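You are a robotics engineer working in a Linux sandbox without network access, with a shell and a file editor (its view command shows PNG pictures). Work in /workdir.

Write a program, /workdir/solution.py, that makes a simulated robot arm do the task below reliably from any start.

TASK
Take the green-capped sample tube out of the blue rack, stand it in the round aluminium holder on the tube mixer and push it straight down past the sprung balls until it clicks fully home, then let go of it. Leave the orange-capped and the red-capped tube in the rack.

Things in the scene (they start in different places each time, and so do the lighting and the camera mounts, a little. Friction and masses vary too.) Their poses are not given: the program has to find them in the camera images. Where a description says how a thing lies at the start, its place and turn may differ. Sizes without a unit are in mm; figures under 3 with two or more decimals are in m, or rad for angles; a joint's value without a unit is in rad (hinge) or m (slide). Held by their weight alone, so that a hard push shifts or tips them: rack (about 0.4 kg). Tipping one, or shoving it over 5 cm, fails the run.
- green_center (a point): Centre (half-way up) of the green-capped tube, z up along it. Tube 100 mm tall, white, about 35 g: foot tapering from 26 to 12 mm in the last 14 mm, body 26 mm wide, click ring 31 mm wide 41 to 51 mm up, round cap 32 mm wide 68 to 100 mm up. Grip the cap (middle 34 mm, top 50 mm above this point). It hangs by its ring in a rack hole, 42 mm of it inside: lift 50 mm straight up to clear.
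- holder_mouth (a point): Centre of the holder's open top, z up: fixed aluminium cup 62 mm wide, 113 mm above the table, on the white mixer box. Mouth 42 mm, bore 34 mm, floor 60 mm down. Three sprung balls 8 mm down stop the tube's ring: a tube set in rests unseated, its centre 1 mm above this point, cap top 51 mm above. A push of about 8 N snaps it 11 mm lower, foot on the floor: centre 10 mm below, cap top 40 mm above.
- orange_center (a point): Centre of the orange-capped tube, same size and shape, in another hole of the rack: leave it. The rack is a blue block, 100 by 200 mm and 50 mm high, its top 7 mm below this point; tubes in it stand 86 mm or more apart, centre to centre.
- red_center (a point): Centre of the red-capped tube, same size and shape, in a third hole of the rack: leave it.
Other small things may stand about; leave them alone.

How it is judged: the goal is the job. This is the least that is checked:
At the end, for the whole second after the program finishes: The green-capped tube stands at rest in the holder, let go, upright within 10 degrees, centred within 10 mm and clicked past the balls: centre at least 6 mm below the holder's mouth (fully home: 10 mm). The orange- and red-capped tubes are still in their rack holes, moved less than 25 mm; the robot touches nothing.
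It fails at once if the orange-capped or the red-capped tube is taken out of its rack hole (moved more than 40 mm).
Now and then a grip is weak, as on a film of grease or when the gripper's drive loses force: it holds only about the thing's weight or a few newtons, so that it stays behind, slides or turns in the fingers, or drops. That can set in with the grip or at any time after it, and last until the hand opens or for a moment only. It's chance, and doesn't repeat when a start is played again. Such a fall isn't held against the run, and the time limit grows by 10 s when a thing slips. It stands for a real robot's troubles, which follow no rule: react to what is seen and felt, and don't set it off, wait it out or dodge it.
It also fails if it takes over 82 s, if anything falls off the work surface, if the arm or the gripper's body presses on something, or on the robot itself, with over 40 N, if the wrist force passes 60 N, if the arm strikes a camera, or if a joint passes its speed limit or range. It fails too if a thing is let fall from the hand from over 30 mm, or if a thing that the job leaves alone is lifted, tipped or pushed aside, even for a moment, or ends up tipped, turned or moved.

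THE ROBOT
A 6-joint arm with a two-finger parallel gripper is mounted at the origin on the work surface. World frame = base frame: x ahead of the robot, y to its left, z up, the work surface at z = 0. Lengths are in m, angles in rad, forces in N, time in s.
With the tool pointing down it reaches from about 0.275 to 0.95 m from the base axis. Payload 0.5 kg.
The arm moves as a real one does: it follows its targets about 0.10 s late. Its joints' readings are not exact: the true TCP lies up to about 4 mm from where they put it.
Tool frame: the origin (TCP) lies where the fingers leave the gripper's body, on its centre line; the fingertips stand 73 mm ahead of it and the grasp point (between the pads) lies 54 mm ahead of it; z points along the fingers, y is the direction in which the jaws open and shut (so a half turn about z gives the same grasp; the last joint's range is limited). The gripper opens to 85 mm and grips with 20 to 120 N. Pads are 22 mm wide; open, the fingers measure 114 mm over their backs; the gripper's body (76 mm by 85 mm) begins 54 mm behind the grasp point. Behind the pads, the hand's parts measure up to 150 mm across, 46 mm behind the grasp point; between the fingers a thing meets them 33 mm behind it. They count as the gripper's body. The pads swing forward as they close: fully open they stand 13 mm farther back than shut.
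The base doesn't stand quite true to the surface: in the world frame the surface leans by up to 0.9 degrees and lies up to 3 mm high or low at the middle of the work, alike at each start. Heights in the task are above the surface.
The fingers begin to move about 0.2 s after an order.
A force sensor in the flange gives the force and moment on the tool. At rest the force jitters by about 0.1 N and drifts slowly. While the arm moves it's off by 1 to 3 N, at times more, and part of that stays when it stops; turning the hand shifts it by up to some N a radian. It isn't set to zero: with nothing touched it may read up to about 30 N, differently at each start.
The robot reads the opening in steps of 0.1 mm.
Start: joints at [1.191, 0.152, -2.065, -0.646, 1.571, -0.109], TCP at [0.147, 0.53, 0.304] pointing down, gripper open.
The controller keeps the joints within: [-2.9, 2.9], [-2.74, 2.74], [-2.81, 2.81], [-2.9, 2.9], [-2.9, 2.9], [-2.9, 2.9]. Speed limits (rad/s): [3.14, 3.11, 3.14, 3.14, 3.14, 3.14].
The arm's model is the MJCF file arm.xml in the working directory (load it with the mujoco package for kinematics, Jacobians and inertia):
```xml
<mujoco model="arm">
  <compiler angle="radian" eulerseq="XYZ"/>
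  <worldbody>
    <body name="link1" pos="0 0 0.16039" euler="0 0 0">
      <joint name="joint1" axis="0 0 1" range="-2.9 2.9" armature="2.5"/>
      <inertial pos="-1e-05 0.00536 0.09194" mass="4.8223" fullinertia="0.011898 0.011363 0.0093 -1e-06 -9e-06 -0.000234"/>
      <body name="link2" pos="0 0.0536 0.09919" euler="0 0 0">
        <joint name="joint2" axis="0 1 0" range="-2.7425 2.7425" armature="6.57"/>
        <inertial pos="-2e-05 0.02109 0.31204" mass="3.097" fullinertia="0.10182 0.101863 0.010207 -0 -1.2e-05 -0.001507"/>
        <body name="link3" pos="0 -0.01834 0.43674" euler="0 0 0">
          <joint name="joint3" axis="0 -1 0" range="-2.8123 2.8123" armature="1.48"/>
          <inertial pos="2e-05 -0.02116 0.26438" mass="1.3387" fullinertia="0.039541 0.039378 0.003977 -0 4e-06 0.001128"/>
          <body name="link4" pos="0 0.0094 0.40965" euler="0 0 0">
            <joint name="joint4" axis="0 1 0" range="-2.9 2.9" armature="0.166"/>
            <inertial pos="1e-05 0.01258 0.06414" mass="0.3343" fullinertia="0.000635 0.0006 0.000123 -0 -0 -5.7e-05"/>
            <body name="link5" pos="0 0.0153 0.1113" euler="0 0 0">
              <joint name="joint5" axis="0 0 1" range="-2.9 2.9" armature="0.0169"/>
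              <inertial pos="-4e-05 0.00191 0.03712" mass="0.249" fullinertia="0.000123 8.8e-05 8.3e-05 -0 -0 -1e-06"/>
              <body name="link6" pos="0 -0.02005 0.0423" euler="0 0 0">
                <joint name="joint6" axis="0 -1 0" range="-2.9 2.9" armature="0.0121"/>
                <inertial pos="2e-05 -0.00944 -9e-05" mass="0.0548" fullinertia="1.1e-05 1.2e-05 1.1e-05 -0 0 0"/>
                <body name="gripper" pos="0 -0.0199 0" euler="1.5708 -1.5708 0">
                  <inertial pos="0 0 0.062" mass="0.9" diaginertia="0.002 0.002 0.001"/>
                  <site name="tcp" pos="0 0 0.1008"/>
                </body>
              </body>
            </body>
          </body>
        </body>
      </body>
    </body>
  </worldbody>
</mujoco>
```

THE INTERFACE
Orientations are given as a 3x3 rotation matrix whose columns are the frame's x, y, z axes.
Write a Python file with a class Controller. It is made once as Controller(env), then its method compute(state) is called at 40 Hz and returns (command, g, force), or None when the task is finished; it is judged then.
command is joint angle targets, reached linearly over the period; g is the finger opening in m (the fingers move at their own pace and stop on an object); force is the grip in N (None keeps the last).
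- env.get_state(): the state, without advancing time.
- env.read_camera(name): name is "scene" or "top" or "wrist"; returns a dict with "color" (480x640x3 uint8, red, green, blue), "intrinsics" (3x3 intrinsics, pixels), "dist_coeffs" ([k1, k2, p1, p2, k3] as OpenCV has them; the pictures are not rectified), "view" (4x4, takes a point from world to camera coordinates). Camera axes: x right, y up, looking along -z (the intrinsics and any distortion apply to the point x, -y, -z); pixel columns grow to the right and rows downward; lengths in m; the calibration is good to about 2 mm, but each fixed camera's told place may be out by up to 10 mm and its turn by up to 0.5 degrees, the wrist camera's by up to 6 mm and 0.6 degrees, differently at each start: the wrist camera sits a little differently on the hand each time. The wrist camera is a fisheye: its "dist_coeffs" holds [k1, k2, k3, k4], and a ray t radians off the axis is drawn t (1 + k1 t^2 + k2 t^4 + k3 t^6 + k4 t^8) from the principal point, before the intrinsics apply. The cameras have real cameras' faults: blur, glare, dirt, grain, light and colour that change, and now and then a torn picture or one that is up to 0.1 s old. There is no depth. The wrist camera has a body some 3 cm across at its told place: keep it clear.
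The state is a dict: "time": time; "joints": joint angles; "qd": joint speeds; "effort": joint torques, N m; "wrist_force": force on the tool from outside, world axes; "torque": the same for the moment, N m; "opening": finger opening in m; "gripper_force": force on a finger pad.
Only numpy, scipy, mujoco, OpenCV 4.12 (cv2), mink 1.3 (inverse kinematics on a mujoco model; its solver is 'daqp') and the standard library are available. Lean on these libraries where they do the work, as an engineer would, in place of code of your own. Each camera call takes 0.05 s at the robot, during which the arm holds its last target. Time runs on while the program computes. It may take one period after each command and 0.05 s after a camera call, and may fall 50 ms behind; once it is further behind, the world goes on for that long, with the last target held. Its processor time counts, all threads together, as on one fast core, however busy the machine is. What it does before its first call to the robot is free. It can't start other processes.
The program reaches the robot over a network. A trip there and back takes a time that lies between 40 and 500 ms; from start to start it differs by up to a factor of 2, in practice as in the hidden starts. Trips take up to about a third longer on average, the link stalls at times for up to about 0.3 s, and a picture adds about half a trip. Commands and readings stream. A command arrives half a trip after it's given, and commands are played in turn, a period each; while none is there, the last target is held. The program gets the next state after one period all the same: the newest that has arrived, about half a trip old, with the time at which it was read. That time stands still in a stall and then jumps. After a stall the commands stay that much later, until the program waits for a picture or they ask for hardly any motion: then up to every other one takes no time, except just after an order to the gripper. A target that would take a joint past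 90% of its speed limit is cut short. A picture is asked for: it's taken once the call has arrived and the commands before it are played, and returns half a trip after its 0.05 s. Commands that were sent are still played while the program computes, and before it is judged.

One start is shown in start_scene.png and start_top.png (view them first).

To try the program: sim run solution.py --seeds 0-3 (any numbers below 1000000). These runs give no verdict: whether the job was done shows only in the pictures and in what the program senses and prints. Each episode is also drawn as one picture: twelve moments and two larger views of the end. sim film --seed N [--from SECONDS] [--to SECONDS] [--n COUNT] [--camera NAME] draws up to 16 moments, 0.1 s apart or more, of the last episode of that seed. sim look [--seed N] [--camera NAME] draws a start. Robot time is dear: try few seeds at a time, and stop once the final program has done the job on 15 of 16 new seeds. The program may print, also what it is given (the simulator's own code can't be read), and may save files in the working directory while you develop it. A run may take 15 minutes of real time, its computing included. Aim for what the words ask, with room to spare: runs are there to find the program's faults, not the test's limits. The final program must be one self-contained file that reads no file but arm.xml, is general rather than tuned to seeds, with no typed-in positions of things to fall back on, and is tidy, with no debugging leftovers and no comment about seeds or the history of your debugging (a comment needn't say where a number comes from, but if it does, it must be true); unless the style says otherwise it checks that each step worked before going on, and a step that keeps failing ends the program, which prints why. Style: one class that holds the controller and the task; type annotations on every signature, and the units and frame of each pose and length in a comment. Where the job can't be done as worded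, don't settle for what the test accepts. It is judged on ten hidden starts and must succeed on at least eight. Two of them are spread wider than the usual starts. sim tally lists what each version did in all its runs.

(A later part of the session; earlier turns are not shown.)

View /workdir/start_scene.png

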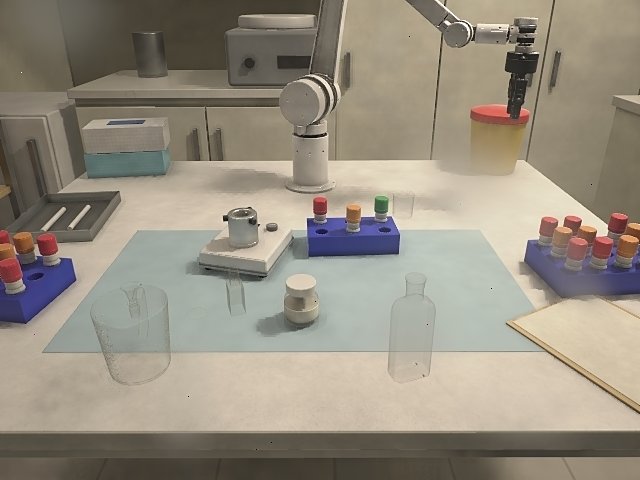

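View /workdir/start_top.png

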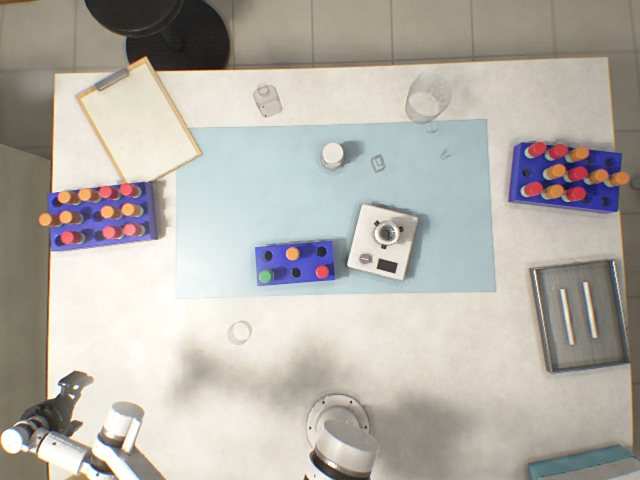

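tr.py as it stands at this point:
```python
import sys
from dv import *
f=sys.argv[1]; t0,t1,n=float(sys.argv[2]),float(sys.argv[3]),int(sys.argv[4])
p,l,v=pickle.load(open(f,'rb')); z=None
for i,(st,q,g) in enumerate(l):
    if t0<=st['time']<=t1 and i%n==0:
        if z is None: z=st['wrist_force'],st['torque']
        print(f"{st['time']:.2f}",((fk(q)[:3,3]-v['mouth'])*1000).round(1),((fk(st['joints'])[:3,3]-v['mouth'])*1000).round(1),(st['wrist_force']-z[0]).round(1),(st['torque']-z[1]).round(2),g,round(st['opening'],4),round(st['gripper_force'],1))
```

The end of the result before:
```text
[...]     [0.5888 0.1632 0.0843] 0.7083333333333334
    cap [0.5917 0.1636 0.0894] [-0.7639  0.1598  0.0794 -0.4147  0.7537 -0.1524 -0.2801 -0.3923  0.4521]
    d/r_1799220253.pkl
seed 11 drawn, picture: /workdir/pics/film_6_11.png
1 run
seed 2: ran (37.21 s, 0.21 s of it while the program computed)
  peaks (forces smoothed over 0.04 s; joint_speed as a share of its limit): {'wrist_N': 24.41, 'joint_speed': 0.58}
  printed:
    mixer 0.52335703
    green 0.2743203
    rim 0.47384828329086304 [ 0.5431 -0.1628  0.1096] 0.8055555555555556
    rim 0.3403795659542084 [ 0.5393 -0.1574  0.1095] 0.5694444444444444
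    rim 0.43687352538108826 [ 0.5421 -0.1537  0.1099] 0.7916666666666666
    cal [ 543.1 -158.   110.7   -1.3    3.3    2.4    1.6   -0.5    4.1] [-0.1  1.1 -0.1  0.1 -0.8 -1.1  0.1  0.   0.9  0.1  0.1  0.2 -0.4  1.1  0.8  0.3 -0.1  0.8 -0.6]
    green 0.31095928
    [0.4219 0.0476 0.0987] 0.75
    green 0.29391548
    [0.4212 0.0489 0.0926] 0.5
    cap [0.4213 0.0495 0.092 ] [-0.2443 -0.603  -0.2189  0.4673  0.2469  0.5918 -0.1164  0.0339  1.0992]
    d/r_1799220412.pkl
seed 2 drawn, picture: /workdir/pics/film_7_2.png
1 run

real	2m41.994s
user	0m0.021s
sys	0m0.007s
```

```bash
cd /workdir; python tr.py d/r_1799220253.pkl 15 38 5;echo; python tr.py d/r_1799220412.pkl 23 36 5; cat > wv.py <<'E'
import sys
from dv import *
rows=[]
for f in sys.argv[2:]:
    p,l,v=pickle.load(open(f,'rb')); ims=[]
    for c in [c for c in p if c['name']=='wrist'][int(sys.argv[1]):]:
        im=cv2.resize(c['color'][195:335,250:390,::-1],(440,440),interpolation=2); cv2.putText(im,f"{c['state']['time']:.1f}",(5,20),0,0.7,(0,0,255),2); ims.append(im)
    ims+=[ims[0]*0]*(-len(ims)%4); rows+=[np.hstack(ims[i:i+4]) for i in range(0,len(ims),4)]
cv2.imwrite('m.png',np.vstack(rows))
E
python wv.py 5 d/r_1799220253.pkl d/r_1799220412.pkl
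```

View /workdir/m.png

View /workdir/pics/film_6_11.png

```text
15.01 [ 93.9 301.9  39.4] [ 93.8 301.9  39. ] [0. 0. 0.] [0. 0. 0.] 0.058 0.058 0.0
15.62 [ 93.9 301.9  39.4] [ 93.8 301.9  39. ] [-0.   0.1 -0.1] [-0.  0. -0.] 0.0 0.058 0.0
15.75 [ 93.9 301.9  39.4] [ 93.8 301.9  39. ] [ 0.1 -0.2 -0.2] [0.01 0.01 0.  ] 0.0 0.058 0.0
15.88 [ 93.9 301.9  39.4] [ 93.8 301.9  39. ] [ 0.1 -0.2 -0.2] [ 0.01  0.   -0.01] 0.0 0.058 0.0
15.99 [ 93.9 301.9  39.4] [ 93.8 301.9  39. ] [-0.1 -0.1 -0.1] [0.01 0.   0.  ] 0.0 0.058 0.0
16.12 [ 93.9 301.9  39.4] [ 93.8 301.9  39. ] [ 0.  -0.  -0.3] [ 0.01  0.   -0.  ] 0.0 0.0545 0.0
16.23 [ 93.9 301.9  39.4] [ 93.8 301.9  39. ] [ 0.1 -0.  -0.4] [ 0.  0. -0.] 0.0 0.0373 0.0
16.37 [ 93.9 301.9  39.4] [ 93.8 301.9  39.1] [ 0.4 -0.8  0.8] [-0.18 -0.03  0.  ] 0.0 0.0307 29.5
16.49 [ 93.9 301.9  39.4] [ 93.8 301.9  39.1] [ 0.4 -1.1  0.6] [-0.19 -0.03  0.01] 0.0 0.0307 29.6
16.62 [ 93.9 301.9  39.4] [ 93.8 301.8  39. ] [ 0.1 -0.7  0.7] [-0.19 -0.03  0.01] 0.0 0.0307 29.6
16.74 [ 93.9 301.9  39.4] [ 93.9 301.8  39.1] [ 0.5 -0.8  0.8] [-0.19 -0.03  0.01] 0.0 0.0307 29.6
16.87 [ 93.9 301.9  39.4] [ 93.8 301.9  39.1] [ 0.  -0.9  1. ] [-0.19 -0.03  0.01] 0.0 0.0307 29.6
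16.99 [ 93.9 301.9  39.4] [ 93.8 301.9  39. ] [ 0.4 -0.8  0.9] [-0.19 -0.03  0.  ] 0.0 0.0307 29.6
17.61 [ 93.9 301.9  39.4] [ 93.8 301.9  39.1] [ 0.2 -0.8  0.7] [-0.19 -0.03  0.  ] 0.0 0.0307 29.6
17.73 [ 93.9 301.9  40.3] [ 93.8 301.9  39.1] [ 0.1 -1.   0.7] [-0.19 -0.03  0.  ] 0.0 0.0307 29.6
17.85 [ 93.9 301.9  44.8] [ 93.8 301.9  39. ] [ 0.1 -0.9  0.8] [-0.2  -0.04 -0.  ] 0.0 0.0307 29.6
17.97 [ 93.9 301.9  52. ] [ 93.8 301.9  39.1] [ 0.3 -0.9  0.7] [-0.19 -0.04  0.  ] 0.0 0.0307 29.6
18.11 [ 93.9 301.9  59.4] [ 93.8 301.9  39. ] [ 0.  -1.2  0.2] [-0.18 -0.05 -0.01] 0.0 0.0307 29.6
18.23 [ 93.9 301.9  66.9] [ 93.3 301.8  41.6] [-0.3  0.2 -2.6] [-0.    0.01 -0.01] 0.0 0.0307 29.7
18.35 [ 93.9 301.9  74.3] [ 92.8 301.7  48.4] [ 0.9 -0.2 -1.9] [ 0.06 -0.15  0.  ] 0.0 0.0307 29.7
18.48 [ 93.9 301.9  81.7] [ 92.2 301.6  55.7] [ 0.2  0.3 -2.4] [ 0.07 -0.13 -0.  ] 0.0 0.0307 29.7
18.60 [ 93.9 301.9  88.9] [ 92.8 301.7  63.7] [-0.8  0.2 -1.7] [-0.    0.01 -0.  ] 0.0 0.0307 29.7
18.73 [ 93.9 301.9  93.4] [ 93.4 301.8  71.6] [-0.4 -0.1 -1.6] [-0.    0.01  0.  ] 0.0 0.0307 29.7
18.85 [ 93.9 301.9  94.4] [ 93.6 301.8  79.2] [ 0.1  0.1 -1.2] [-0.    0.01  0.  ] 0.0 0.0307 29.7
18.98 [ 93.9 301.9  94.5] [ 93.8 301.9  86.7] [-0.8 -0.1 -0.9] [ 0.    0.01 -0.  ] 0.0 0.0307 29.7
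19.10 [ 93.9 301.9  99.1] [ 94.  301.9  92.7] [-0.3  0.  -1.7] [-0.    0.01  0.  ] 0.0 0.0307 29.7
19.23 [ 93.9 301.9 115.9] [ 94.  301.9  94.6] [ 0.3 -0.1 -1.7] [ 0.    0.02 -0.01] 0.0 0.0307 29.7
19.35 [ 93.9 301.9 139.1] [ 93.9 301.9  94.5] [-0.  -0.1 -1.6] [-0.01  0.02  0.  ] 0.0 0.0307 29.7
19.48 [ 93.9 301.9 160.9] [ 93.3 301.8  95.6] [-0.2 -0.1 -2.8] [-0.    0.01  0.  ] 0.0 0.0307 29.7
19.60 [ 93.9 301.9 172.7] [ 93.2 301.8 107.6] [-0.1 -0.3 -2.6] [ 0.    0.01 -0.  ] 0.0 0.0307 29.7
19.73 [ 93.9 301.9 174.4] [ 93.8 301.9 130.8] [ 0.2 -0.7 -2.2] [-0.    0.   -0.01] 0.0 0.0307 29.7
19.85 [ 93.9 301.9 174.4] [ 94.2 302.  155. ] [-0.7 -0.3 -3.2] [ 0.01  0.02 -0.01] 0.0 0.0307 29.7
19.98 [ 93.9 301.9 174.4] [ 94.5 302.  172. ] [-1.   0.1 -1.3] [-0.01  0.01  0.  ] 0.0 0.0307 29.7
20.10 [ 93.9 301.9 174.4] [ 94.2 301.9 175.4] [-0.1 -0.4 -2.3] [-0.01  0.01 -0.  ] 0.0 0.0307 29.7
20.23 [ 93.9 301.9 174.4] [ 94.  301.9 175.2] [ 0.1 -0.  -1.6] [-0.    0.01  0.  ] 0.0 0.0307 29.7
20.84 [ 93.7 301.2 174.3] [ 93.9 301.9 175.2] [-0.   0.2 -1.7] [ 0.    0.02 -0.01] 0.0 0.0307 29.7
20.97 [ 89.4 287.6 174.1] [ 94.  301.9 175.2] [-0.1  0.  -1.7] [-0.    0.01 -0.  ] 0.0 0.0307 29.7
21.07 [ 77.7 249.8 173.4] [ 93.9 301.9 175.2] [-0.2  0.2 -1.7] [-0.    0.02 -0.  ] 0.0 0.0307 29.7
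21.23 [ 63.1 202.9 172.6] [ 94.  301.7 175.2] [-0.2  0.  -1.5] [ 0.03  0.02 -0.  ] 0.0 0.0307 29.7
21.34 [ 48.4 155.7 171.8] [ 93.  294.2 172.9] [ 0.6  1.  -1.1] [ 0.12 -0.04 -0.  ] 0.0 0.0307 29.7
21.47 [ 33.7 108.5 170.9] [ 83.1 264.1 170.2] [ 1.9  0.4 -2. ] [ 0.07 -0.02  0.  ] 0.0 0.0307 29.7
21.58 [ 19.1  61.4 170.1] [ 69.9 222.  170.4] [ 0.2 -1.  -2. ] [0.01 0.01 0.01] 0.0 0.0307 29.7
21.72 [  6.3  20.1 169.4] [ 54.1 171.3 170.2] [-1.2 -0.3 -1.8] [-0. -0. -0.] 0.0 0.0307 29.7
21.84 [  0.5   1.7 169. ] [ 39.4 124.1 169.5] [-1.5 -1.6  0.6] [-0. -0.  0.] 0.0 0.0307 29.7
21.96 [ -0.   0. 169.] [ 25.7  80.  168.8] [-2.2  0.7 -0.8] [-0.01  0.    0.  ] 0.0 0.0307 29.7
22.10 [ -0.   0. 169.] [ 10.   30.2 168. ] [-2.1 -1.7 -1.1] [-0.09  0.03  0.  ] 0.0 0.0307 29.7
22.23 [ -0.   0. 169.] [  1.9   4.5 167.4] [-0.7 -1.4 -1.4] [-0.11  0.04  0.  ] 0.0 0.0307 29.7
22.34 [ -0.   0. 169.] [  0.3  -0.5 167.6] [-0.1  0.1 -1.3] [-0.03  0.01  0.  ] 0.0 0.0307 29.7
22.48 [ -0.   0. 169.] [  0.1  -0.4 168.3] [ 0.2  0.4 -1.4] [-0.    0.    0.01] 0.0 0.0307 29.7
23.07 [ -0.    0.  168.9] [ -0.1  -0.3 169. ] [ 0.1  0.1 -1.3] [-0.    0.01  0.  ] 0.0 0.0307 29.7
23.18 [ -0.    0.  167.4] [ -0.1  -0.3 169. ] [-0.1  0.2 -1.3] [-0.01  0.01  0.  ] 0.0 0.0307 29.7
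23.32 [ -0.    0.  164.2] [ -0.1  -0.3 169. ] [ 0.3  0.1 -1.4] [0.   0.01 0.  ] 0.0 0.0307 29.7
23.44 [ -0.    0.  160.4] [ -0.1  -0.3 169. ] [ 0.   0.2 -1.4] [-0.    0.02  0.  ] 0.0 0.0307 29.7
23.57 [ -0.    0.  156.7] [ -0.1  -0.3 169.1] [ 0.2  0.1 -1.4] [-0.01  0.01 -0.  ] 0.0 0.0307 29.7
23.71 [ -0.   0. 153.] [ -0.   -0.3 168. ] [-0.4  0.5 -1. ] [-0.    0.01  0.  ] 0.0 0.0307 29.7
23.82 [ -0.    0.  149.3] [ -0.2  -0.3 163.5] [-0.6  0.6 -1.1] [-0.    0.01 -0.  ] 0.0 0.0307 29.7
23.95 [ -0.    0.  145.5] [ -0.2  -0.3 158.5] [-0.   0.3 -0.9] [0.   0.01 0.  ] 0.0 0.0307 29.7
24.07 [ -0.    0.  141.8] [ -0.1  -0.3 154.4] [ 0.3  0.2 -1.1] [ 0.    0.01 -0.  ] 0.0 0.0307 29.7
24.19 [ -0.    0.  138.1] [ -0.1  -0.3 150.8] [-0.   0.3 -0.8] [-0.    0.    0.01] 0.0 0.0307 29.7
24.32 [ -0.    0.  134.4] [ -0.   -0.  146.8] [-0.6  0.3 -0.6] [0. 0. 0.] 0.0 0.0307 29.7
24.46 [ -0.    0.  130.7] [  0.    0.  142.7] [-0.4  0.7 -0.3] [ 0. -0.  0.] 0.0 0.0307 29.7
24.57 [ -0.    0.  126.9] [  0.    0.1 139.2] [-0.5 -0.5 -0.9] [0.01 0.01 0.  ] 0.0 0.0307 29.7
24.69 [ -0.    0.  123.2] [  0.    0.  135.8] [-1.1 -0.6 -0.9] [ 0.01  0.   -0.  ] 0.0 0.0307 29.7
24.82 [ -0.    0.  119.5] [  0.    0.  132.1] [-0.8 -0.8 -1.1] [-0.    0.01 -0.01] 0.0 0.0307 29.7
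24.95 [ -0.    0.  115.8] [ -0.    0.  128.1] [-0.3 -0.5 -1.2] [-0. -0. -0.] 0.0 0.0307 29.7
25.07 [ -0.   0. 112.] [ -0.    0.1 124.3] [ 0.2 -0.2 -1.2] [ 0.  0. -0.] 0.0 0.0307 29.7
25.18 [ -0.    0.  108.3] [  0.    0.  121.2] [-0.1 -0.8 -0.9] [-0.  0. -0.] 0.0 0.0307 29.7
25.33 [ -0.    0.  104.7] [  0.    0.  116.7] [-0.3 -1.1 -1. ] [-0.    0.   -0.01] 0.0 0.0307 29.7
25.46 [ -0.    0.  102.5] [  0.   0. 113.] [-0.9 -0.2 -0.9] [-0.  0.  0.] 0.0 0.0307 29.7
25.57 [ -0.   0. 102.] [  0.    0.  109.5] [-0.3 -0.  -0.4] [-0.  0.  0.] 0.0 0.0307 29.7
25.71 [ -0.   0. 102.] [ -0.    0.  105.5] [-0.   0.6 -0.5] [ 0. -0. -0.] 0.0 0.0307 29.7
25.82 [ -0.   0. 102.] [ -0.1   0.1 103. ] [-0.4 -0.  -0.9] [-0.01 -0.   -0.  ] 0.0 0.0307 29.7
25.96 [ -0.   0. 102.] [ -0.    0.1 101.8] [-0.2 -0.2 -0.7] [-0. -0.  0.] 0.0 0.0307 29.7
26.07 [ -0.   0. 102.] [  0.    0.1 101.9] [-0.  -0.1 -0.4] [ 0.    0.   -0.01] 0.0 0.0307 29.7
26.69 [ -0.   0. 102.] [  0.    0.1 101.9] [-0.  -0.3 -0.7] [ 0.01  0.01 -0.01] 0.0 0.0307 29.7
26.81 [ -0.    0.  101.7] [ -0.    0.1 101.9] [-0.1 -0.5 -0.9] [ 0.    0.   -0.01] 0.0 0.0307 29.7
26.93 [ -0.    0.  101.2] [  0.    0.  101.9] [-0.1 -0.3 -0.6] [ 0.  0. -0.] 0.0 0.0307 29.7
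27.06 [ -0.    0.  100.7] [ -0.    0.  101.9] [-0.  -0.6 -0.6] [ 0.01 -0.   -0.  ] 0.0 0.0307 29.7
27.18 [ -0.    0.  100.1] [  0.1   0.  102. ] [ 0.1 -0.3 -0.6] [ 0.    0.   -0.01] 0.0 0.0307 29.7
27.30 [-0.   0.  99.6] [  0.3  -0.  102.1] [-0.1 -0.5 -0.7] [ 0.01  0.   -0.01] 0.0 0.0307 29.7
27.43 [-0.   0.  99.2] [  0.    0.  101.1] [-0.   0.  -0.9] [0.01 0.   0.  ] 0.0 0.0307 29.7
27.57 [-0.   0.  98.7] [ -0.    0.1 100.3] [-0.2 -0.6 -1.4] [ 0.01  0.   -0.01] 0.0 0.0307 29.7
27.67 [-0.   0.  98.2] [ 0.   0.1 99.9] [-0.2 -0.6 -1. ] [ 0.  0. -0.] 0.0 0.0307 29.7
27.82 [-0.   0.  97.7] [ 0.   0.1 99.3] [-0.1 -0.6 -0.9] [-0.    0.01  0.  ] 0.0 0.0307 29.7
27.93 [-0.   0.  97.2] [ 0.   0.1 98.8] [-0.2 -0.1 -0.8] [-0.  0. -0.] 0.0 0.0307 29.7
28.07 [-0.   0.  96.7] [ 0.   0.1 98.3] [-0.3 -0.2 -0.3] [ 0. -0.  0.] 0.0 0.0307 29.7
28.19 [-0.   0.  96.2] [ 0.   0.  97.8] [-0.3 -0.2 -0.7] [-0. -0. -0.] 0.0 0.0307 29.7
28.31 [-0.   0.  95.7] [-0.   0.1 97.3] [-0.3 -0.2 -0.4] [ 0.  0. -0.] 0.0 0.0307 29.7
28.43 [-0.   0.  95.2] [ 0.   0.1 96.8] [-0.4 -0.1 -0.9] [ 0.   -0.01 -0.  ] 0.0 0.0307 29.7
28.56 [-0.   0.  94.7] [-0.   0.1 96.3] [-0.6  0.1 -0.8] [ 0. -0.  0.] 0.0 0.0307 29.7
28.68 [-0.   0.  94.1] [ 0.   0.  95.8] [-0.3 -0.1 -0.7] [-0.  0.  0.] 0.0 0.0307 29.7
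28.81 [-0.   0.  93.6] [ 0.   0.  95.3] [-0.3 -0.2 -0.8] [ 0.01 -0.   -0.01] 0.0 0.0307 29.7
28.93 [-0.   0.  93.1] [-0.   0.1 94.8] [ 0.1 -0.3 -0.5] [ 0.    0.   -0.01] 0.0 0.0307 29.7
29.06 [-0.   0.  92.7] [ 0.   0.  94.3] [-0.4 -0.  -0.6] [-0.   -0.   -0.01] 0.0 0.0307 29.7
29.18 [-0.   0.  92.2] [ 0.   0.  93.8] [-0.5 -0.2 -0.7] [-0.   -0.03  0.  ] 0.0 0.0307 29.7
29.30 [-0.   0.  91.6] [ 0.1  0.  93.5] [-0.9  0.5  0.9] [ 0.09  0.1  -0.  ] 0.0 0.0307 29.9
29.44 [-0.   0.  91.1] [ 0.2  0.  93.2] [-2.2  1.   4. ] [ 0.27  0.37 -0.  ] 0.0 0.0307 30.1
29.56 [-0.   0.  90.6] [ 0.3 -0.  92.9] [-3.   1.5  5.9] [ 0.36  0.52 -0.  ] 0.0 0.0307 30.3
29.68 [-0.   0.  90.2] [ 0.5 -0.  92.7] [-5.   2.4  8.9] [ 0.55  0.88 -0.01] 0.0 0.0307 30.5
29.81 [-0.   0.  89.7] [ 0.5 -0.1 92.2] [-3.   1.2  6.1] [ 0.26  0.61 -0.02] 0.0 0.0307 30.3
29.93 [-0.   0.  89.2] [ 0.4 -0.1 91.6] [-2.2  0.1  4.9] [ 0.15  0.41 -0.02] 0.0 0.0307 30.2
30.07 [-0.   0.  88.6] [ 0.5 -0.1 91.1] [-2.2  0.6  3.8] [ 0.19  0.32 -0.02] 0.0 0.0307 30.1
30.18 [-0.   0.  88.2] [ 0.4 -0.1 90.4] [-2.5  0.9  5.2] [ 0.14  0.39 -0.02] 0.0 0.0307 30.3
30.31 [-0.   0.  87.7] [ 0.4 -0.1 90. ] [-2.8  1.1  5.8] [0.31 0.47 0.01] 0.0 0.0307 30.3
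30.43 [-0.   0.  87.2] [ 0.5 -0.1 89.5] [-2.   0.6  4.6] [0.11 0.32 0.03] 0.0 0.0307 30.2
30.56 [-0.   0.  86.7] [-0.3  0.2 87.9] [ 2.9 -2.  -5. ] [-0.5  -0.61  0.04] 0.0 0.0307 30.1
30.68 [-0.   0.  86.2] [-0.5  0.3 86.8] [ 1.7 -0.9 -4.4] [-0.17 -0.36  0.03] 0.0 0.0307 30.1
30.82 [-0.   0.  85.7] [-0.6  0.3 86.3] [ 0.3 -0.6 -4.4] [-0.14 -0.14  0.01] 0.0 0.0307 30.4
30.93 [-0.   0.  85.2] [-0.5  0.3 86.1] [-0.2 -0.  -4.1] [-0.    0.02  0.02] 0.0 0.0307 30.4
31.07 [-0.   0.  84.7] [-0.3  0.2 86. ] [-0.3 -0.3 -3.6] [-0.02  0.05  0.02] 0.0 0.0307 30.4
31.18 [-0.   0.  84.1] [-0.2  0.1 85.7] [-0.3 -0.8 -4.4] [-0.22 -0.02  0.05] 0.0 0.0307 30.4
31.31 [-0.   0.  83.6] [-0.2  0.2 84.9] [ 0.2 -0.8 -6.5] [-0.12 -0.09  0.03] 0.0 0.0307 30.3
31.43 [-0.   0.  83.1] [-0.2  0.2 84.4] [-0.3 -0.5 -5.8] [-0.09 -0.04  0.02] 0.0 0.0307 30.3
31.55 [-0.   0.  82.6] [-0.1  0.2 84.2] [-0.4  1.1 -5. ] [ 0.15 -0.01 -0.01] 0.0 0.0307 30.4
31.68 [-0.   0.  82.2] [ 0.   0.1 83.9] [-1.1  0.7 -3.6] [ 0.2   0.17 -0.  ] 0.0 0.0307 30.5
31.80 [-0.   0.  81.7] [ 0.1  0.1 83.6] [-1.   1.2 -2.1] [ 0.29  0.22 -0.01] 0.0 0.0307 30.6
31.93 [-0.   0.  81.2] [ 0.3  0.  83.2] [-1.2  0.9 -1.4] [ 0.25  0.21 -0.01] 0.0 0.0307 30.6
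32.07 [-0.   0.  80.7] [ 0.5 -0.1 82.9] [-1.6  1.6  1.4] [ 0.41  0.34 -0.  ] 0.0 0.0307 30.9
32.19 [-0.   0.  80.1] [ 0.7 -0.1 82.8] [-2.8  2.6  5.7] [ 0.72  0.61 -0.  ] 0.0 0.0307 31.3
32.31 [-0.   0.  79.6] [ 0.9 -0.2 82.7] [-3.6  3.6  8.8] [ 1.03  0.88 -0.01] 0.0 0.0307 31.6
32.43 [-0.   0.  79.2] [ 1.1 -0.2 82.7] [-5.3  4.6 12.2] [ 1.28  1.22 -0.02] 0.0 0.0307 31.9
32.56 [-0.   0.  78.8] [ 1.3 -0.3 82.6] [-7.2  5.7 15.5] [ 1.52  1.62 -0.02] 0.0 0.0307 32.3
32.68 [-0.   0.  78.8] [ 1.5 -0.2 82.5] [-9.2  6.6 19.3] [ 1.78  2.06 -0.01] 0.0 0.0307 32.7
32.81 [-0.   0.  78.8] [ 1.7 -0.3 82.4] [-10.9   7.9  23.1] [ 2.    2.43 -0.02] 0.0 0.0307 33.2
32.94 [-0.   0.  78.8] [ 1.9 -0.3 82.4] [-13.2   9.   26.6] [ 2.25  2.88 -0.02] 0.0 0.0307 33.6
33.06 [-0.   0.  78.8] [ 1.9 -0.3 82.4] [-13.3   8.8  26.3] [ 2.26  2.9  -0.03] 0.0 0.0307 33.6
33.18 [-0.   0.  78.8] [ 1.9 -0.3 82.4] [-13.3   9.   26.1] [ 2.26  2.9  -0.02] 0.0 0.0307 33.6
33.31 [-0.   0.  78.8] [ 1.9 -0.3 82.4] [-13.3   9.   26.4] [ 2.26  2.89 -0.02] 0.0 0.0307 33.6
33.43 [-0.   0.  78.8] [ 1.8 -0.3 82.4] [-13.2   8.9  26.3] [ 2.26  2.89 -0.03] 0.0 0.0307 33.6
33.57 [-0.   0.  78.8] [ 1.9 -0.3 82.4] [-13.4   9.   26.3] [ 2.25  2.9  -0.02] 0.0 0.0307 33.6
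33.68 [-0.   0.  78.8] [ 1.9 -0.3 82.4] [-13.2   9.   26.2] [ 2.26  2.9  -0.02] 0.0 0.0307 33.6
33.80 [-0.   0.  78.8] [ 1.9 -0.3 82.4] [-13.1   9.   26.3] [ 2.26  2.9  -0.02] 0.0 0.0307 33.6
33.93 [-0.   0.  78.8] [ 1.9 -0.3 82.4] [-13.2   9.1  26.4] [ 2.26  2.9  -0.02] 0.0 0.0307 33.6
34.06 [-0.   0.  78.8] [ 1.9 -0.3 82.4] [-13.3   8.9  26.2] [ 2.25  2.9  -0.02] 0.058 0.0307 33.6
34.67 [-0.   0.  78.8] [ 1.9 -0.3 82.4] [-13.4   8.8  26.2] [ 2.26  2.89 -0.02] 0.058 0.0307 33.6
34.79 [-0.   0.  78.8] [ 1.9 -0.3 82.4] [-13.2   9.2  26.1] [ 2.26  2.9  -0.02] 0.058 0.0307 33.6
34.92 [-0.   0.  78.8] [ 1.9 -0.3 82.4] [-13.3   9.   26.3] [ 2.25  2.91 -0.02] 0.058 0.0307 33.6
35.05 [-0.   0.  78.8] [ 1.8 -0.4 82.1] [0.4 0.8 0.2] [0.13 0.03 0.01] 0.058 0.032 0.6
35.18 [-0.   0.  78.8] [ 0.6 -0.2 79.4] [-0.4  0.5 -1. ] [0.01 0.02 0.01] 0.058 0.0513 0.0
35.30 [-0.   0.  78.8] [ 0.4 -0.1 78.9] [-0.1 -0.  -0.5] [ 0.    0.   -0.01] 0.058 0.058 0.0
35.42 [-0.   0.  78.8] [ 0.3 -0.  78.9] [-0.3 -0.2 -0.7] [ 0.    0.01 -0.01] 0.058 0.058 0.0
35.55 [-0.   0.  78.8] [ 0.3 -0.1 78.8] [-0.1 -0.2 -0.5] [-0.    0.01 -0.  ] 0.058 0.058 0.0
35.67 [-0.   0.  78.8] [ 0.3 -0.1 78.8] [-0.1  0.1 -0.4] [-0.  0. -0.] 0.058 0.058 0.0
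35.80 [-0.   0.  78.8] [ 0.1 -0.  78.7] [ 0.  -0.2 -0.3] [ 0.  0. -0.] 0.058 0.058 0.0
35.92 [-0.   0.  78.8] [ 0.1  0.  78.6] [-0.  -0.1 -0.6] [-0.01  0.   -0.01] 0.058 0.058 0.0
36.05 [-0.   0.  78.8] [ 0.1  0.  78.6] [ 0.1 -0.2 -0.7] [ 0.    0.   -0.01] 0.058 0.058 0.0
36.66 [-0.   0.  79.6] [ 0.   0.  78.5] [-0.  -0.2 -0.6] [-0.  0. -0.] 0.058 0.058 0.0
36.78 [-0.   0.  85.7] [-0.   0.1 78.5] [ 0.  -0.2 -0.7] [ 0.    0.01 -0.01] 0.058 0.058 0.0
36.92 [-0.   0.  96.9] [ 0.   0.1 78.5] [ 0.  -0.3 -0.7] [-0.    0.01 -0.  ] 0.058 0.058 0.0
37.03 [ -0.   0. 109.] [-0.3  0.2 78.2] [ 0.1 -0.4 -1.1] [ 0. -0. -0.] 0.058 0.058 0.0
37.15 [ -0.   0. 121.] [-1.7  0.8 78.8] [ 0.1 -0.7 -1.1] [-0.01 -0.   -0.01] 0.058 0.058 0.0
37.28 [ -0.    0.  132.9] [-3.   1.3 89. ] [-0.8  0.9 -1.7] [ 0.    0.02 -0.  ] 0.058 0.058 0.0
37.41 [ -0.    0.  141.5] [ -1.3   0.6 103.7] [ 0.3  0.1 -1.4] [-0.  0.  0.] 0.058 0.058 0.0
37.52 [ -0.    0.  143.9] [ -0.5   0.3 116.2] [-1.  -0.7 -1.7] [-0.    0.01  0.  ] 0.058 0.058 0.0
37.66 [ -0.   0. 144.] [ -0.2   0.2 129.2] [ 0.  -0.  -2.3] [-0.    0.01  0.01] 0.058 0.058 0.0
37.77 [ -0.   0. 144.] [  0.1   0.  139.2] [-0.8 -0.6 -0.9] [ 0.    0.01 -0.  ] 0.058 0.058 0.0
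37.91 [ -0.   0. 144.] [  0.2  -0.  144.3] [-0.6 -0.4 -0.7] [-0.    0.01 -0.  ] 0.058 0.058 0.0

23.04 [ -0.    0.  123.2] [ -0.   -0.1 132.3] [0. 0. 0.] [0. 0. 0.] 0.0 0.0307 29.7
23.17 [ -0.    0.  119.5] [ -0.1  -0.1 128.6] [ 0.4 -0.4  0.6] [ 0. -0. -0.] 0.0 0.0307 29.7
23.29 [ -0.    0.  115.8] [ -0.   -0.2 124.9] [-0.1 -0.1  0.7] [-0.01 -0.   -0.  ] 0.0 0.0307 29.7
23.43 [ -0.   0. 112.] [ -0.1  -0.1 120.9] [0.2 0.  0.7] [ 0.07  0.01 -0.  ] 0.0 0.0307 29.7
23.55 [ -0.    0.  108.3] [ -0.   -0.1 117.2] [ 0.5 -0.2  0.4] [ 0.05  0.01 -0.  ] 0.0 0.0307 29.7
23.68 [ -0.    0.  104.7] [ -0.   -0.2 113.5] [0.6 0.5 0.6] [ 0.04  0.01 -0.  ] 0.0 0.0307 29.7
23.79 [ -0.    0.  102.5] [ -0.   -0.2 110. ] [0.3 0.1 1.3] [ 0.02 -0.   -0.01] 0.0 0.0307 29.7
23.92 [ -0.   0. 102.] [ -0.   -0.1 106.3] [-0.  -0.6  0.7] [ 0.  0. -0.] 0.0 0.0307 29.7
24.04 [  0.  -0. 102.] [ -0.1  -0.1 103.1] [ 0.2 -0.3  0. ] [-0.  0. -0.] 0.0 0.0307 29.7
24.17 [  0.  -0. 102.] [ -0.1  -0.1 101.9] [0.7 0.1 0.4] [ 0. -0.  0.] 0.0 0.0307 29.7
24.24 [  0.  -0. 102.] [ -0.1  -0.1 101.9] [0.6 0.1 0.6] [-0.  0.  0.] 0.0 0.0307 29.7
24.42 [  0.  -0. 102.] [ -0.   -0.1 101.9] [ 0.6 -0.2  0.6] [-0.  0.  0.] 0.0 0.0307 29.7
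24.88 [ -0.  -0. 102.] [ -0.1  -0.2 101.9] [0.6 0.1 0.6] [-0.    0.    0.01] 0.0 0.0307 29.7
25.02 [ -0.    0.  101.7] [ -0.   -0.1 101.9] [0.6 0.  0.7] [-0. -0. -0.] 0.0 0.0307 29.7
25.13 [ -0.    0.  101.2] [ -0.1  -0.2 101.9] [ 0.7 -0.2  0.7] [-0.01  0.    0.  ] 0.0 0.0307 29.7
25.26 [ -0.    0.  100.7] [ -0.   -0.2 102. ] [ 0.7 -0.1  0.3] [0.01 0.01 0.  ] 0.0 0.0307 29.7
25.38 [ -0.    0.  100.2] [  0.1  -0.2 102. ] [0.3 0.1 0.4] [0.05 0.02 0.  ] 0.0 0.0307 29.7
25.50 [-0.   0.  99.7] [  0.   -0.2 101.3] [-0.2 -0.   0.6] [ 0.01 -0.   -0.  ] 0.0 0.0307 29.7
25.63 [-0.   0.  99.2] [ -0.1  -0.1 100.4] [ 0.4 -0.2  0.6] [ 0.01 -0.   -0.  ] 0.0 0.0307 29.7
25.76 [-0.   0.  98.7] [-0.1 -0.1 99.9] [ 0.6 -0.3  0.5] [ 0. -0.  0.] 0.0 0.0307 29.7
25.88 [-0.   0.  98.2] [-0.1 -0.1 99.4] [ 0.7 -0.2  0.3] [-0. -0.  0.] 0.0 0.0307 29.7
26.01 [-0.   0.  97.7] [-0.  -0.1 98.9] [ 0.5 -0.2  0.4] [-0.01  0.    0.  ] 0.0 0.0307 29.7
26.13 [-0.   0.  97.2] [ 0.   0.1 98.4] [ 0.5 -0.1  0.4] [0. 0. 0.] 0.0 0.0307 29.7
26.27 [-0.   0.  96.7] [ 0.1  0.1 97.9] [ 0.2 -0.4  0.2] [ 0.   -0.01  0.  ] 0.0 0.0307 29.7
26.38 [-0.   0.  96.2] [ 0.   0.1 97.4] [ 0.2 -0.6  0.1] [ 0.   -0.   -0.01] 0.0 0.0307 29.7
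26.51 [-0.   0.  95.7] [ 0.1  0.1 96.9] [ 0.3 -0.3  0.2] [ 0.01  0.   -0.  ] 0.0 0.0307 29.7
26.63 [-0.   0.  95.2] [ 0.   0.1 96.4] [ 0.3 -0.6  0.3] [ 0.01 -0.01 -0.01] 0.0 0.0307 29.7
26.77 [-0.   0.  94.7] [ 0.1  0.1 96. ] [-0.1 -0.8  1.5] [ 0.03  0.07 -0.01] 0.0 0.0307 29.8
26.89 [-0.   0.  94.2] [ 0.2  0.1 95.7] [-0.8 -0.4  3.2] [ 0.04  0.23 -0.01] 0.0 0.0307 29.9
27.01 [-0.   0.  93.7] [ 0.3  0.  95.5] [-1.8  0.2  4.7] [0.1  0.37 0.  ] 0.0 0.0307 30.1
27.13 [-0.   0.  93.2] [ 0.4 -0.  95.2] [-2.3  0.3  6.6] [0.16 0.53 0.  ] 0.0 0.0307 30.2
27.27 [-0.   0.  92.7] [ 0.6 -0.1 95. ] [-2.6  0.9  7.3] [0.26 0.62 0.  ] 0.0 0.0307 30.2
27.38 [-0.   0.  92.2] [ 0.6 -0.1 94.6] [-2.4  1.1  6.4] [0.25 0.52 0.01] 0.0 0.0307 30.2
27.52 [-0.   0.  91.7] [ 0.6 -0.1 94. ] [-1.8  0.8  7.2] [0.23 0.46 0.  ] 0.0 0.0307 30.2
27.62 [-0.   0.  91.2] [ 0.7 -0.1 93.5] [-1.3  0.6  6.2] [0.25 0.34 0.01] 0.0 0.0307 30.2
27.76 [-0.   0.  90.7] [ 0.7 -0.1 93. ] [-2.1  1.3  8.3] [0.32 0.52 0.02] 0.0 0.0307 30.3
27.88 [-0.   0.  90.2] [ 0.7 -0.2 92.6] [-1.6  0.2  6.8] [0.22 0.43 0.01] 0.0 0.0307 30.1
28.01 [-0.   0.  89.7] [ 0.5 -0.1 91.7] [-0.1  0.2  4.4] [0.05 0.19 0.02] 0.0 0.0307 30.0
28.13 [-0.   0.  89.2] [ 0.1  0.1 90.4] [ 1.8 -0.9  0. ] [-0.14 -0.31  0.02] 0.0 0.0307 29.8
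28.26 [-0.   0.  88.7] [-0.5  0.4 88.8] [ 2.3 -1.3 -2.9] [-0.17 -0.4   0.01] 0.0 0.0306 30.1
28.36 [-0.   0.  88.2] [-0.7  0.4 88.3] [ 1.6 -1.4 -3.7] [-0.25 -0.32  0.01] 0.0 0.0306 30.1
28.52 [-0.   0.  87.7] [-0.6  0.4 88. ] [ 1.4 -1.3 -4. ] [-0.23 -0.18  0.  ] 0.0 0.0306 30.1
28.63 [-0.   0.  87.2] [-0.5  0.3 88. ] [ 0.9 -0.9 -3.9] [-0.18 -0.06  0.  ] 0.0 0.0306 30.1
28.77 [-0.   0.  86.7] [-0.3  0.3 87.8] [ 0.8 -0.9 -2.9] [-0.16 -0.06  0.  ] 0.0 0.0306 30.1
28.89 [-0.   0.  86.2] [-0.1  0.2 87.5] [ 1.5 -0.6 -3.5] [-0.1  -0.16  0.02] 0.0 0.0306 30.1
29.02 [-0.   0.  85.7] [-0.1  0.2 87. ] [ 1.5 -0.7 -5.2] [-0.1  -0.23  0.01] 0.0 0.0306 30.1
29.14 [-0.   0.  85.2] [-0.   0.2 86.4] [ 0.2  0.1 -3.5] [ 0.12  0.02 -0.01] 0.0 0.0306 30.2
29.26 [-0.   0.  84.7] [ 0.1  0.2 86.2] [-0.2  0.3 -2. ] [0.15 0.08 0.  ] 0.0 0.0306 30.3
29.38 [-0.   0.  84.2] [ 0.2  0.2 86. ] [-0.5  0.5 -1.2] [0.23 0.17 0.01] 0.0 0.0306 30.4
29.52 [-0.   0.  83.7] [ 0.3  0.1 85.6] [-0.5  0.7 -0.3] [ 0.21  0.15 -0.01] 0.0 0.0306 30.4
29.63 [-0.   0.  83.2] [ 0.5  0.1 85.3] [-0.7  0.8  1.6] [ 0.28  0.18 -0.01] 0.0 0.0306 30.6
29.76 [-0.   0.  82.7] [ 0.7 -0.  85.2] [-1.5  1.7  4.7] [ 0.45  0.34 -0.01] 0.0 0.0306 30.7
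29.88 [-0.   0.  82.2] [ 0.9 -0.1 85.1] [-2.3  2.   8.1] [ 0.63  0.56 -0.02] 0.0 0.0306 31.0
30.02 [-0.   0.  81.7] [ 1.1 -0.1 85. ] [-3.8  2.6 11.1] [ 0.81  0.81 -0.02] 0.0 0.0306 31.2
30.13 [-0.   0.  81.2] [ 1.3 -0.1 84.9] [-4.5  3.4 13.6] [ 0.98  1.08 -0.02] 0.0 0.0306 31.3
30.26 [-0.   0.  80.9] [ 1.5 -0.2 84.9] [-6.2  4.4 16.3] [ 1.16  1.42 -0.01] 0.0 0.0306 31.5
30.39 [-0.   0.  80.9] [ 1.6 -0.2 84.8] [-8.3  5.5 20.1] [ 1.38  1.85 -0.02] 0.0 0.0306 31.8
30.51 [-0.   0.  80.9] [ 1.8 -0.2 84.8] [-10.7   6.1  23.1] [ 1.59  2.26 -0.02] 0.0 0.0306 32.1
30.63 [-0.   0.  80.9] [ 1.9 -0.4 84.6] [-9.4  3.5 20.8] [ 0.84  1.91 -0.03] 0.0 0.0306 32.1
30.77 [-0.   0.  80.9] [ 1.9 -0.4 84.6] [-9.   3.5 21. ] [ 0.84  1.92 -0.04] 0.0 0.0306 32.1
30.89 [-0.   0.  80.9] [ 1.9 -0.4 84.6] [-9.2  3.5 20.9] [ 0.84  1.91 -0.03] 0.0 0.0306 32.1
31.01 [-0.   0.  80.9] [ 1.9 -0.4 84.6] [-9.1  3.6 21. ] [ 0.84  1.92 -0.03] 0.0 0.0306 32.1
31.14 [-0.   0.  80.9] [ 1.9 -0.4 84.6] [-9.1  3.6 20.9] [ 0.84  1.91 -0.04] 0.0 0.0306 32.1
31.27 [-0.   0.  80.9] [ 1.9 -0.4 84.6] [-8.8  3.3 20.9] [ 0.85  1.91 -0.03] 0.0 0.0306 32.1
31.39 [-0.   0.  80.9] [ 1.9 -0.4 84.6] [-8.9  3.5 20.8] [ 0.84  1.91 -0.03] 0.0 0.0306 32.1
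31.52 [-0.   0.  80.9] [ 1.9 -0.4 84.6] [-8.9  3.3 20.9] [ 0.84  1.91 -0.03] 0.0 0.0306 32.1
31.63 [-0.   0.  80.9] [ 1.9 -0.4 84.6] [-9.1  3.6 20.7] [ 0.84  1.92 -0.03] 0.0 0.0306 32.1
32.11 [-0.   0.  80.9] [ 1.9 -0.4 84.6] [-8.9  3.3 20.9] [ 0.84  1.92 -0.04] 0.058 0.0306 32.1
32.23 [-0.   0.  80.9] [ 1.9 -0.4 84.6] [-9.1  3.4 21. ] [ 0.84  1.92 -0.03] 0.058 0.0306 32.1
32.36 [-0.   0.  80.9] [ 1.9 -0.4 84.6] [-9.1  3.4 20.9] [ 0.84  1.92 -0.03] 0.058 0.0306 32.1
32.48 [-0.   0.  80.9] [ 1.8 -0.4 84.4] [ 0.9 -0.1  0.9] [ 0.01 -0.06  0.  ] 0.058 0.032 0.0
32.60 [-0.   0.  80.9] [ 0.7  0.1 81.7] [ 0.2 -0.5  0.6] [-0.    0.   -0.01] 0.058 0.05 0.0
32.73 [-0.   0.  80.9] [ 0.5  0.1 81.1] [ 0.2 -0.1  0.8] [ 0.  0. -0.] 0.058 0.058 0.0
32.85 [-0.   0.  80.9] [ 0.3  0.1 80.9] [0.3 0.1 0.5] [ 0. -0.  0.] 0.058 0.058 0.0
32.98 [-0.   0.  80.9] [ 0.2  0.1 80.8] [ 0.4 -0.1  0.8] [ 0.01 -0.   -0.  ] 0.058 0.058 0.0
33.10 [-0.   0.  80.9] [ 0.1  0.1 80.7] [ 0.  -0.1  0.6] [-0. -0. -0.] 0.058 0.058 0.0
33.23 [-0.   0.  80.9] [ 0.1  0.1 80.7] [ 0.2 -0.2  0.3] [ 0. -0. -0.] 0.058 0.058 0.0
33.35 [-0.   0.  80.9] [ 0.1  0.2 80.7] [ 0.4 -0.3  0.7] [0.01 0.   0.  ] 0.058 0.058 0.0
33.48 [-0.   0.  80.9] [ 0.1  0.1 80.7] [ 0.3 -0.1  0.6] [ 0.   -0.01 -0.  ] 0.058 0.058 0.0
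33.93 [-0.   0.  80.9] [-0.1  0.2 80.5] [ 0.4 -0.4  0.4] [ 0.   -0.01 -0.  ] 0.058 0.058 0.0
34.06 [-0.   0.  82.5] [-0.2  0.3 80.4] [ 0.6 -0.3  0.6] [-0. -0. -0.] 0.058 0.058 0.0
34.18 [-0.   0.  89.9] [-0.2  0.2 80.4] [ 0.4 -0.2  0.5] [0.   0.   0.01] 0.058 0.058 0.0
34.32 [ -0.    0.  101.6] [-0.5  0.4 80.1] [ 1.  -0.2  0.9] [ 0.01 -0.01  0.01] 0.058 0.058 0.0
34.44 [ -0.    0.  113.7] [-2.   1.  80.9] [ 0.3 -0.2 -0.3] [ 0.01 -0.01  0.01] 0.058 0.058 0.0
34.47 [ -0.    0.  125.8] [-2.4  1.2 82.2] [ 0.8 -0.2 -1. ] [ 0.01 -0.    0.  ] 0.058 0.058 0.0
34.68 [ -0.    0.  137.1] [ -0.6   0.4 105.3] [ 0.4 -0.4  0. ] [ 0.01 -0.01 -0.  ] 0.058 0.058 0.0
34.82 [ -0.    0.  143.1] [ -0.8   0.5 110.3] [ 0.5 -0.3 -0.7] [0.02 0.01 0.  ] 0.058 0.058 0.0
34.93 [  0.  -0. 144.] [ -0.6   0.4 121.3] [-0.3  0.1 -0.4] [ 0.02 -0.   -0.  ] 0.058 0.058 0.0
35.06 [  0.  -0. 144.] [  0.2   0.1 134.9] [-0.4 -0.4 -0.8] [ 0.02 -0.   -0.  ] 0.058 0.058 0.0
35.19 [  0.  -0. 144.] [  0.4   0.  143.5] [0.4 0.2 0.4] [ 0.01 -0.   -0.01] 0.058 0.058 0.0
35.31 [  0.  -0. 144.] [  0.1   0.1 144.4] [ 0.6 -0.1 -0.2] [0.02 0.02 0.01] 0.058 0.058 0.0
35.44 [  0.  -0. 144.] [  0.    0.2 144.3] [ 0.7 -0.1 -0.1] [0.01 0.   0.01] 0.058 0.058 0.0
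```

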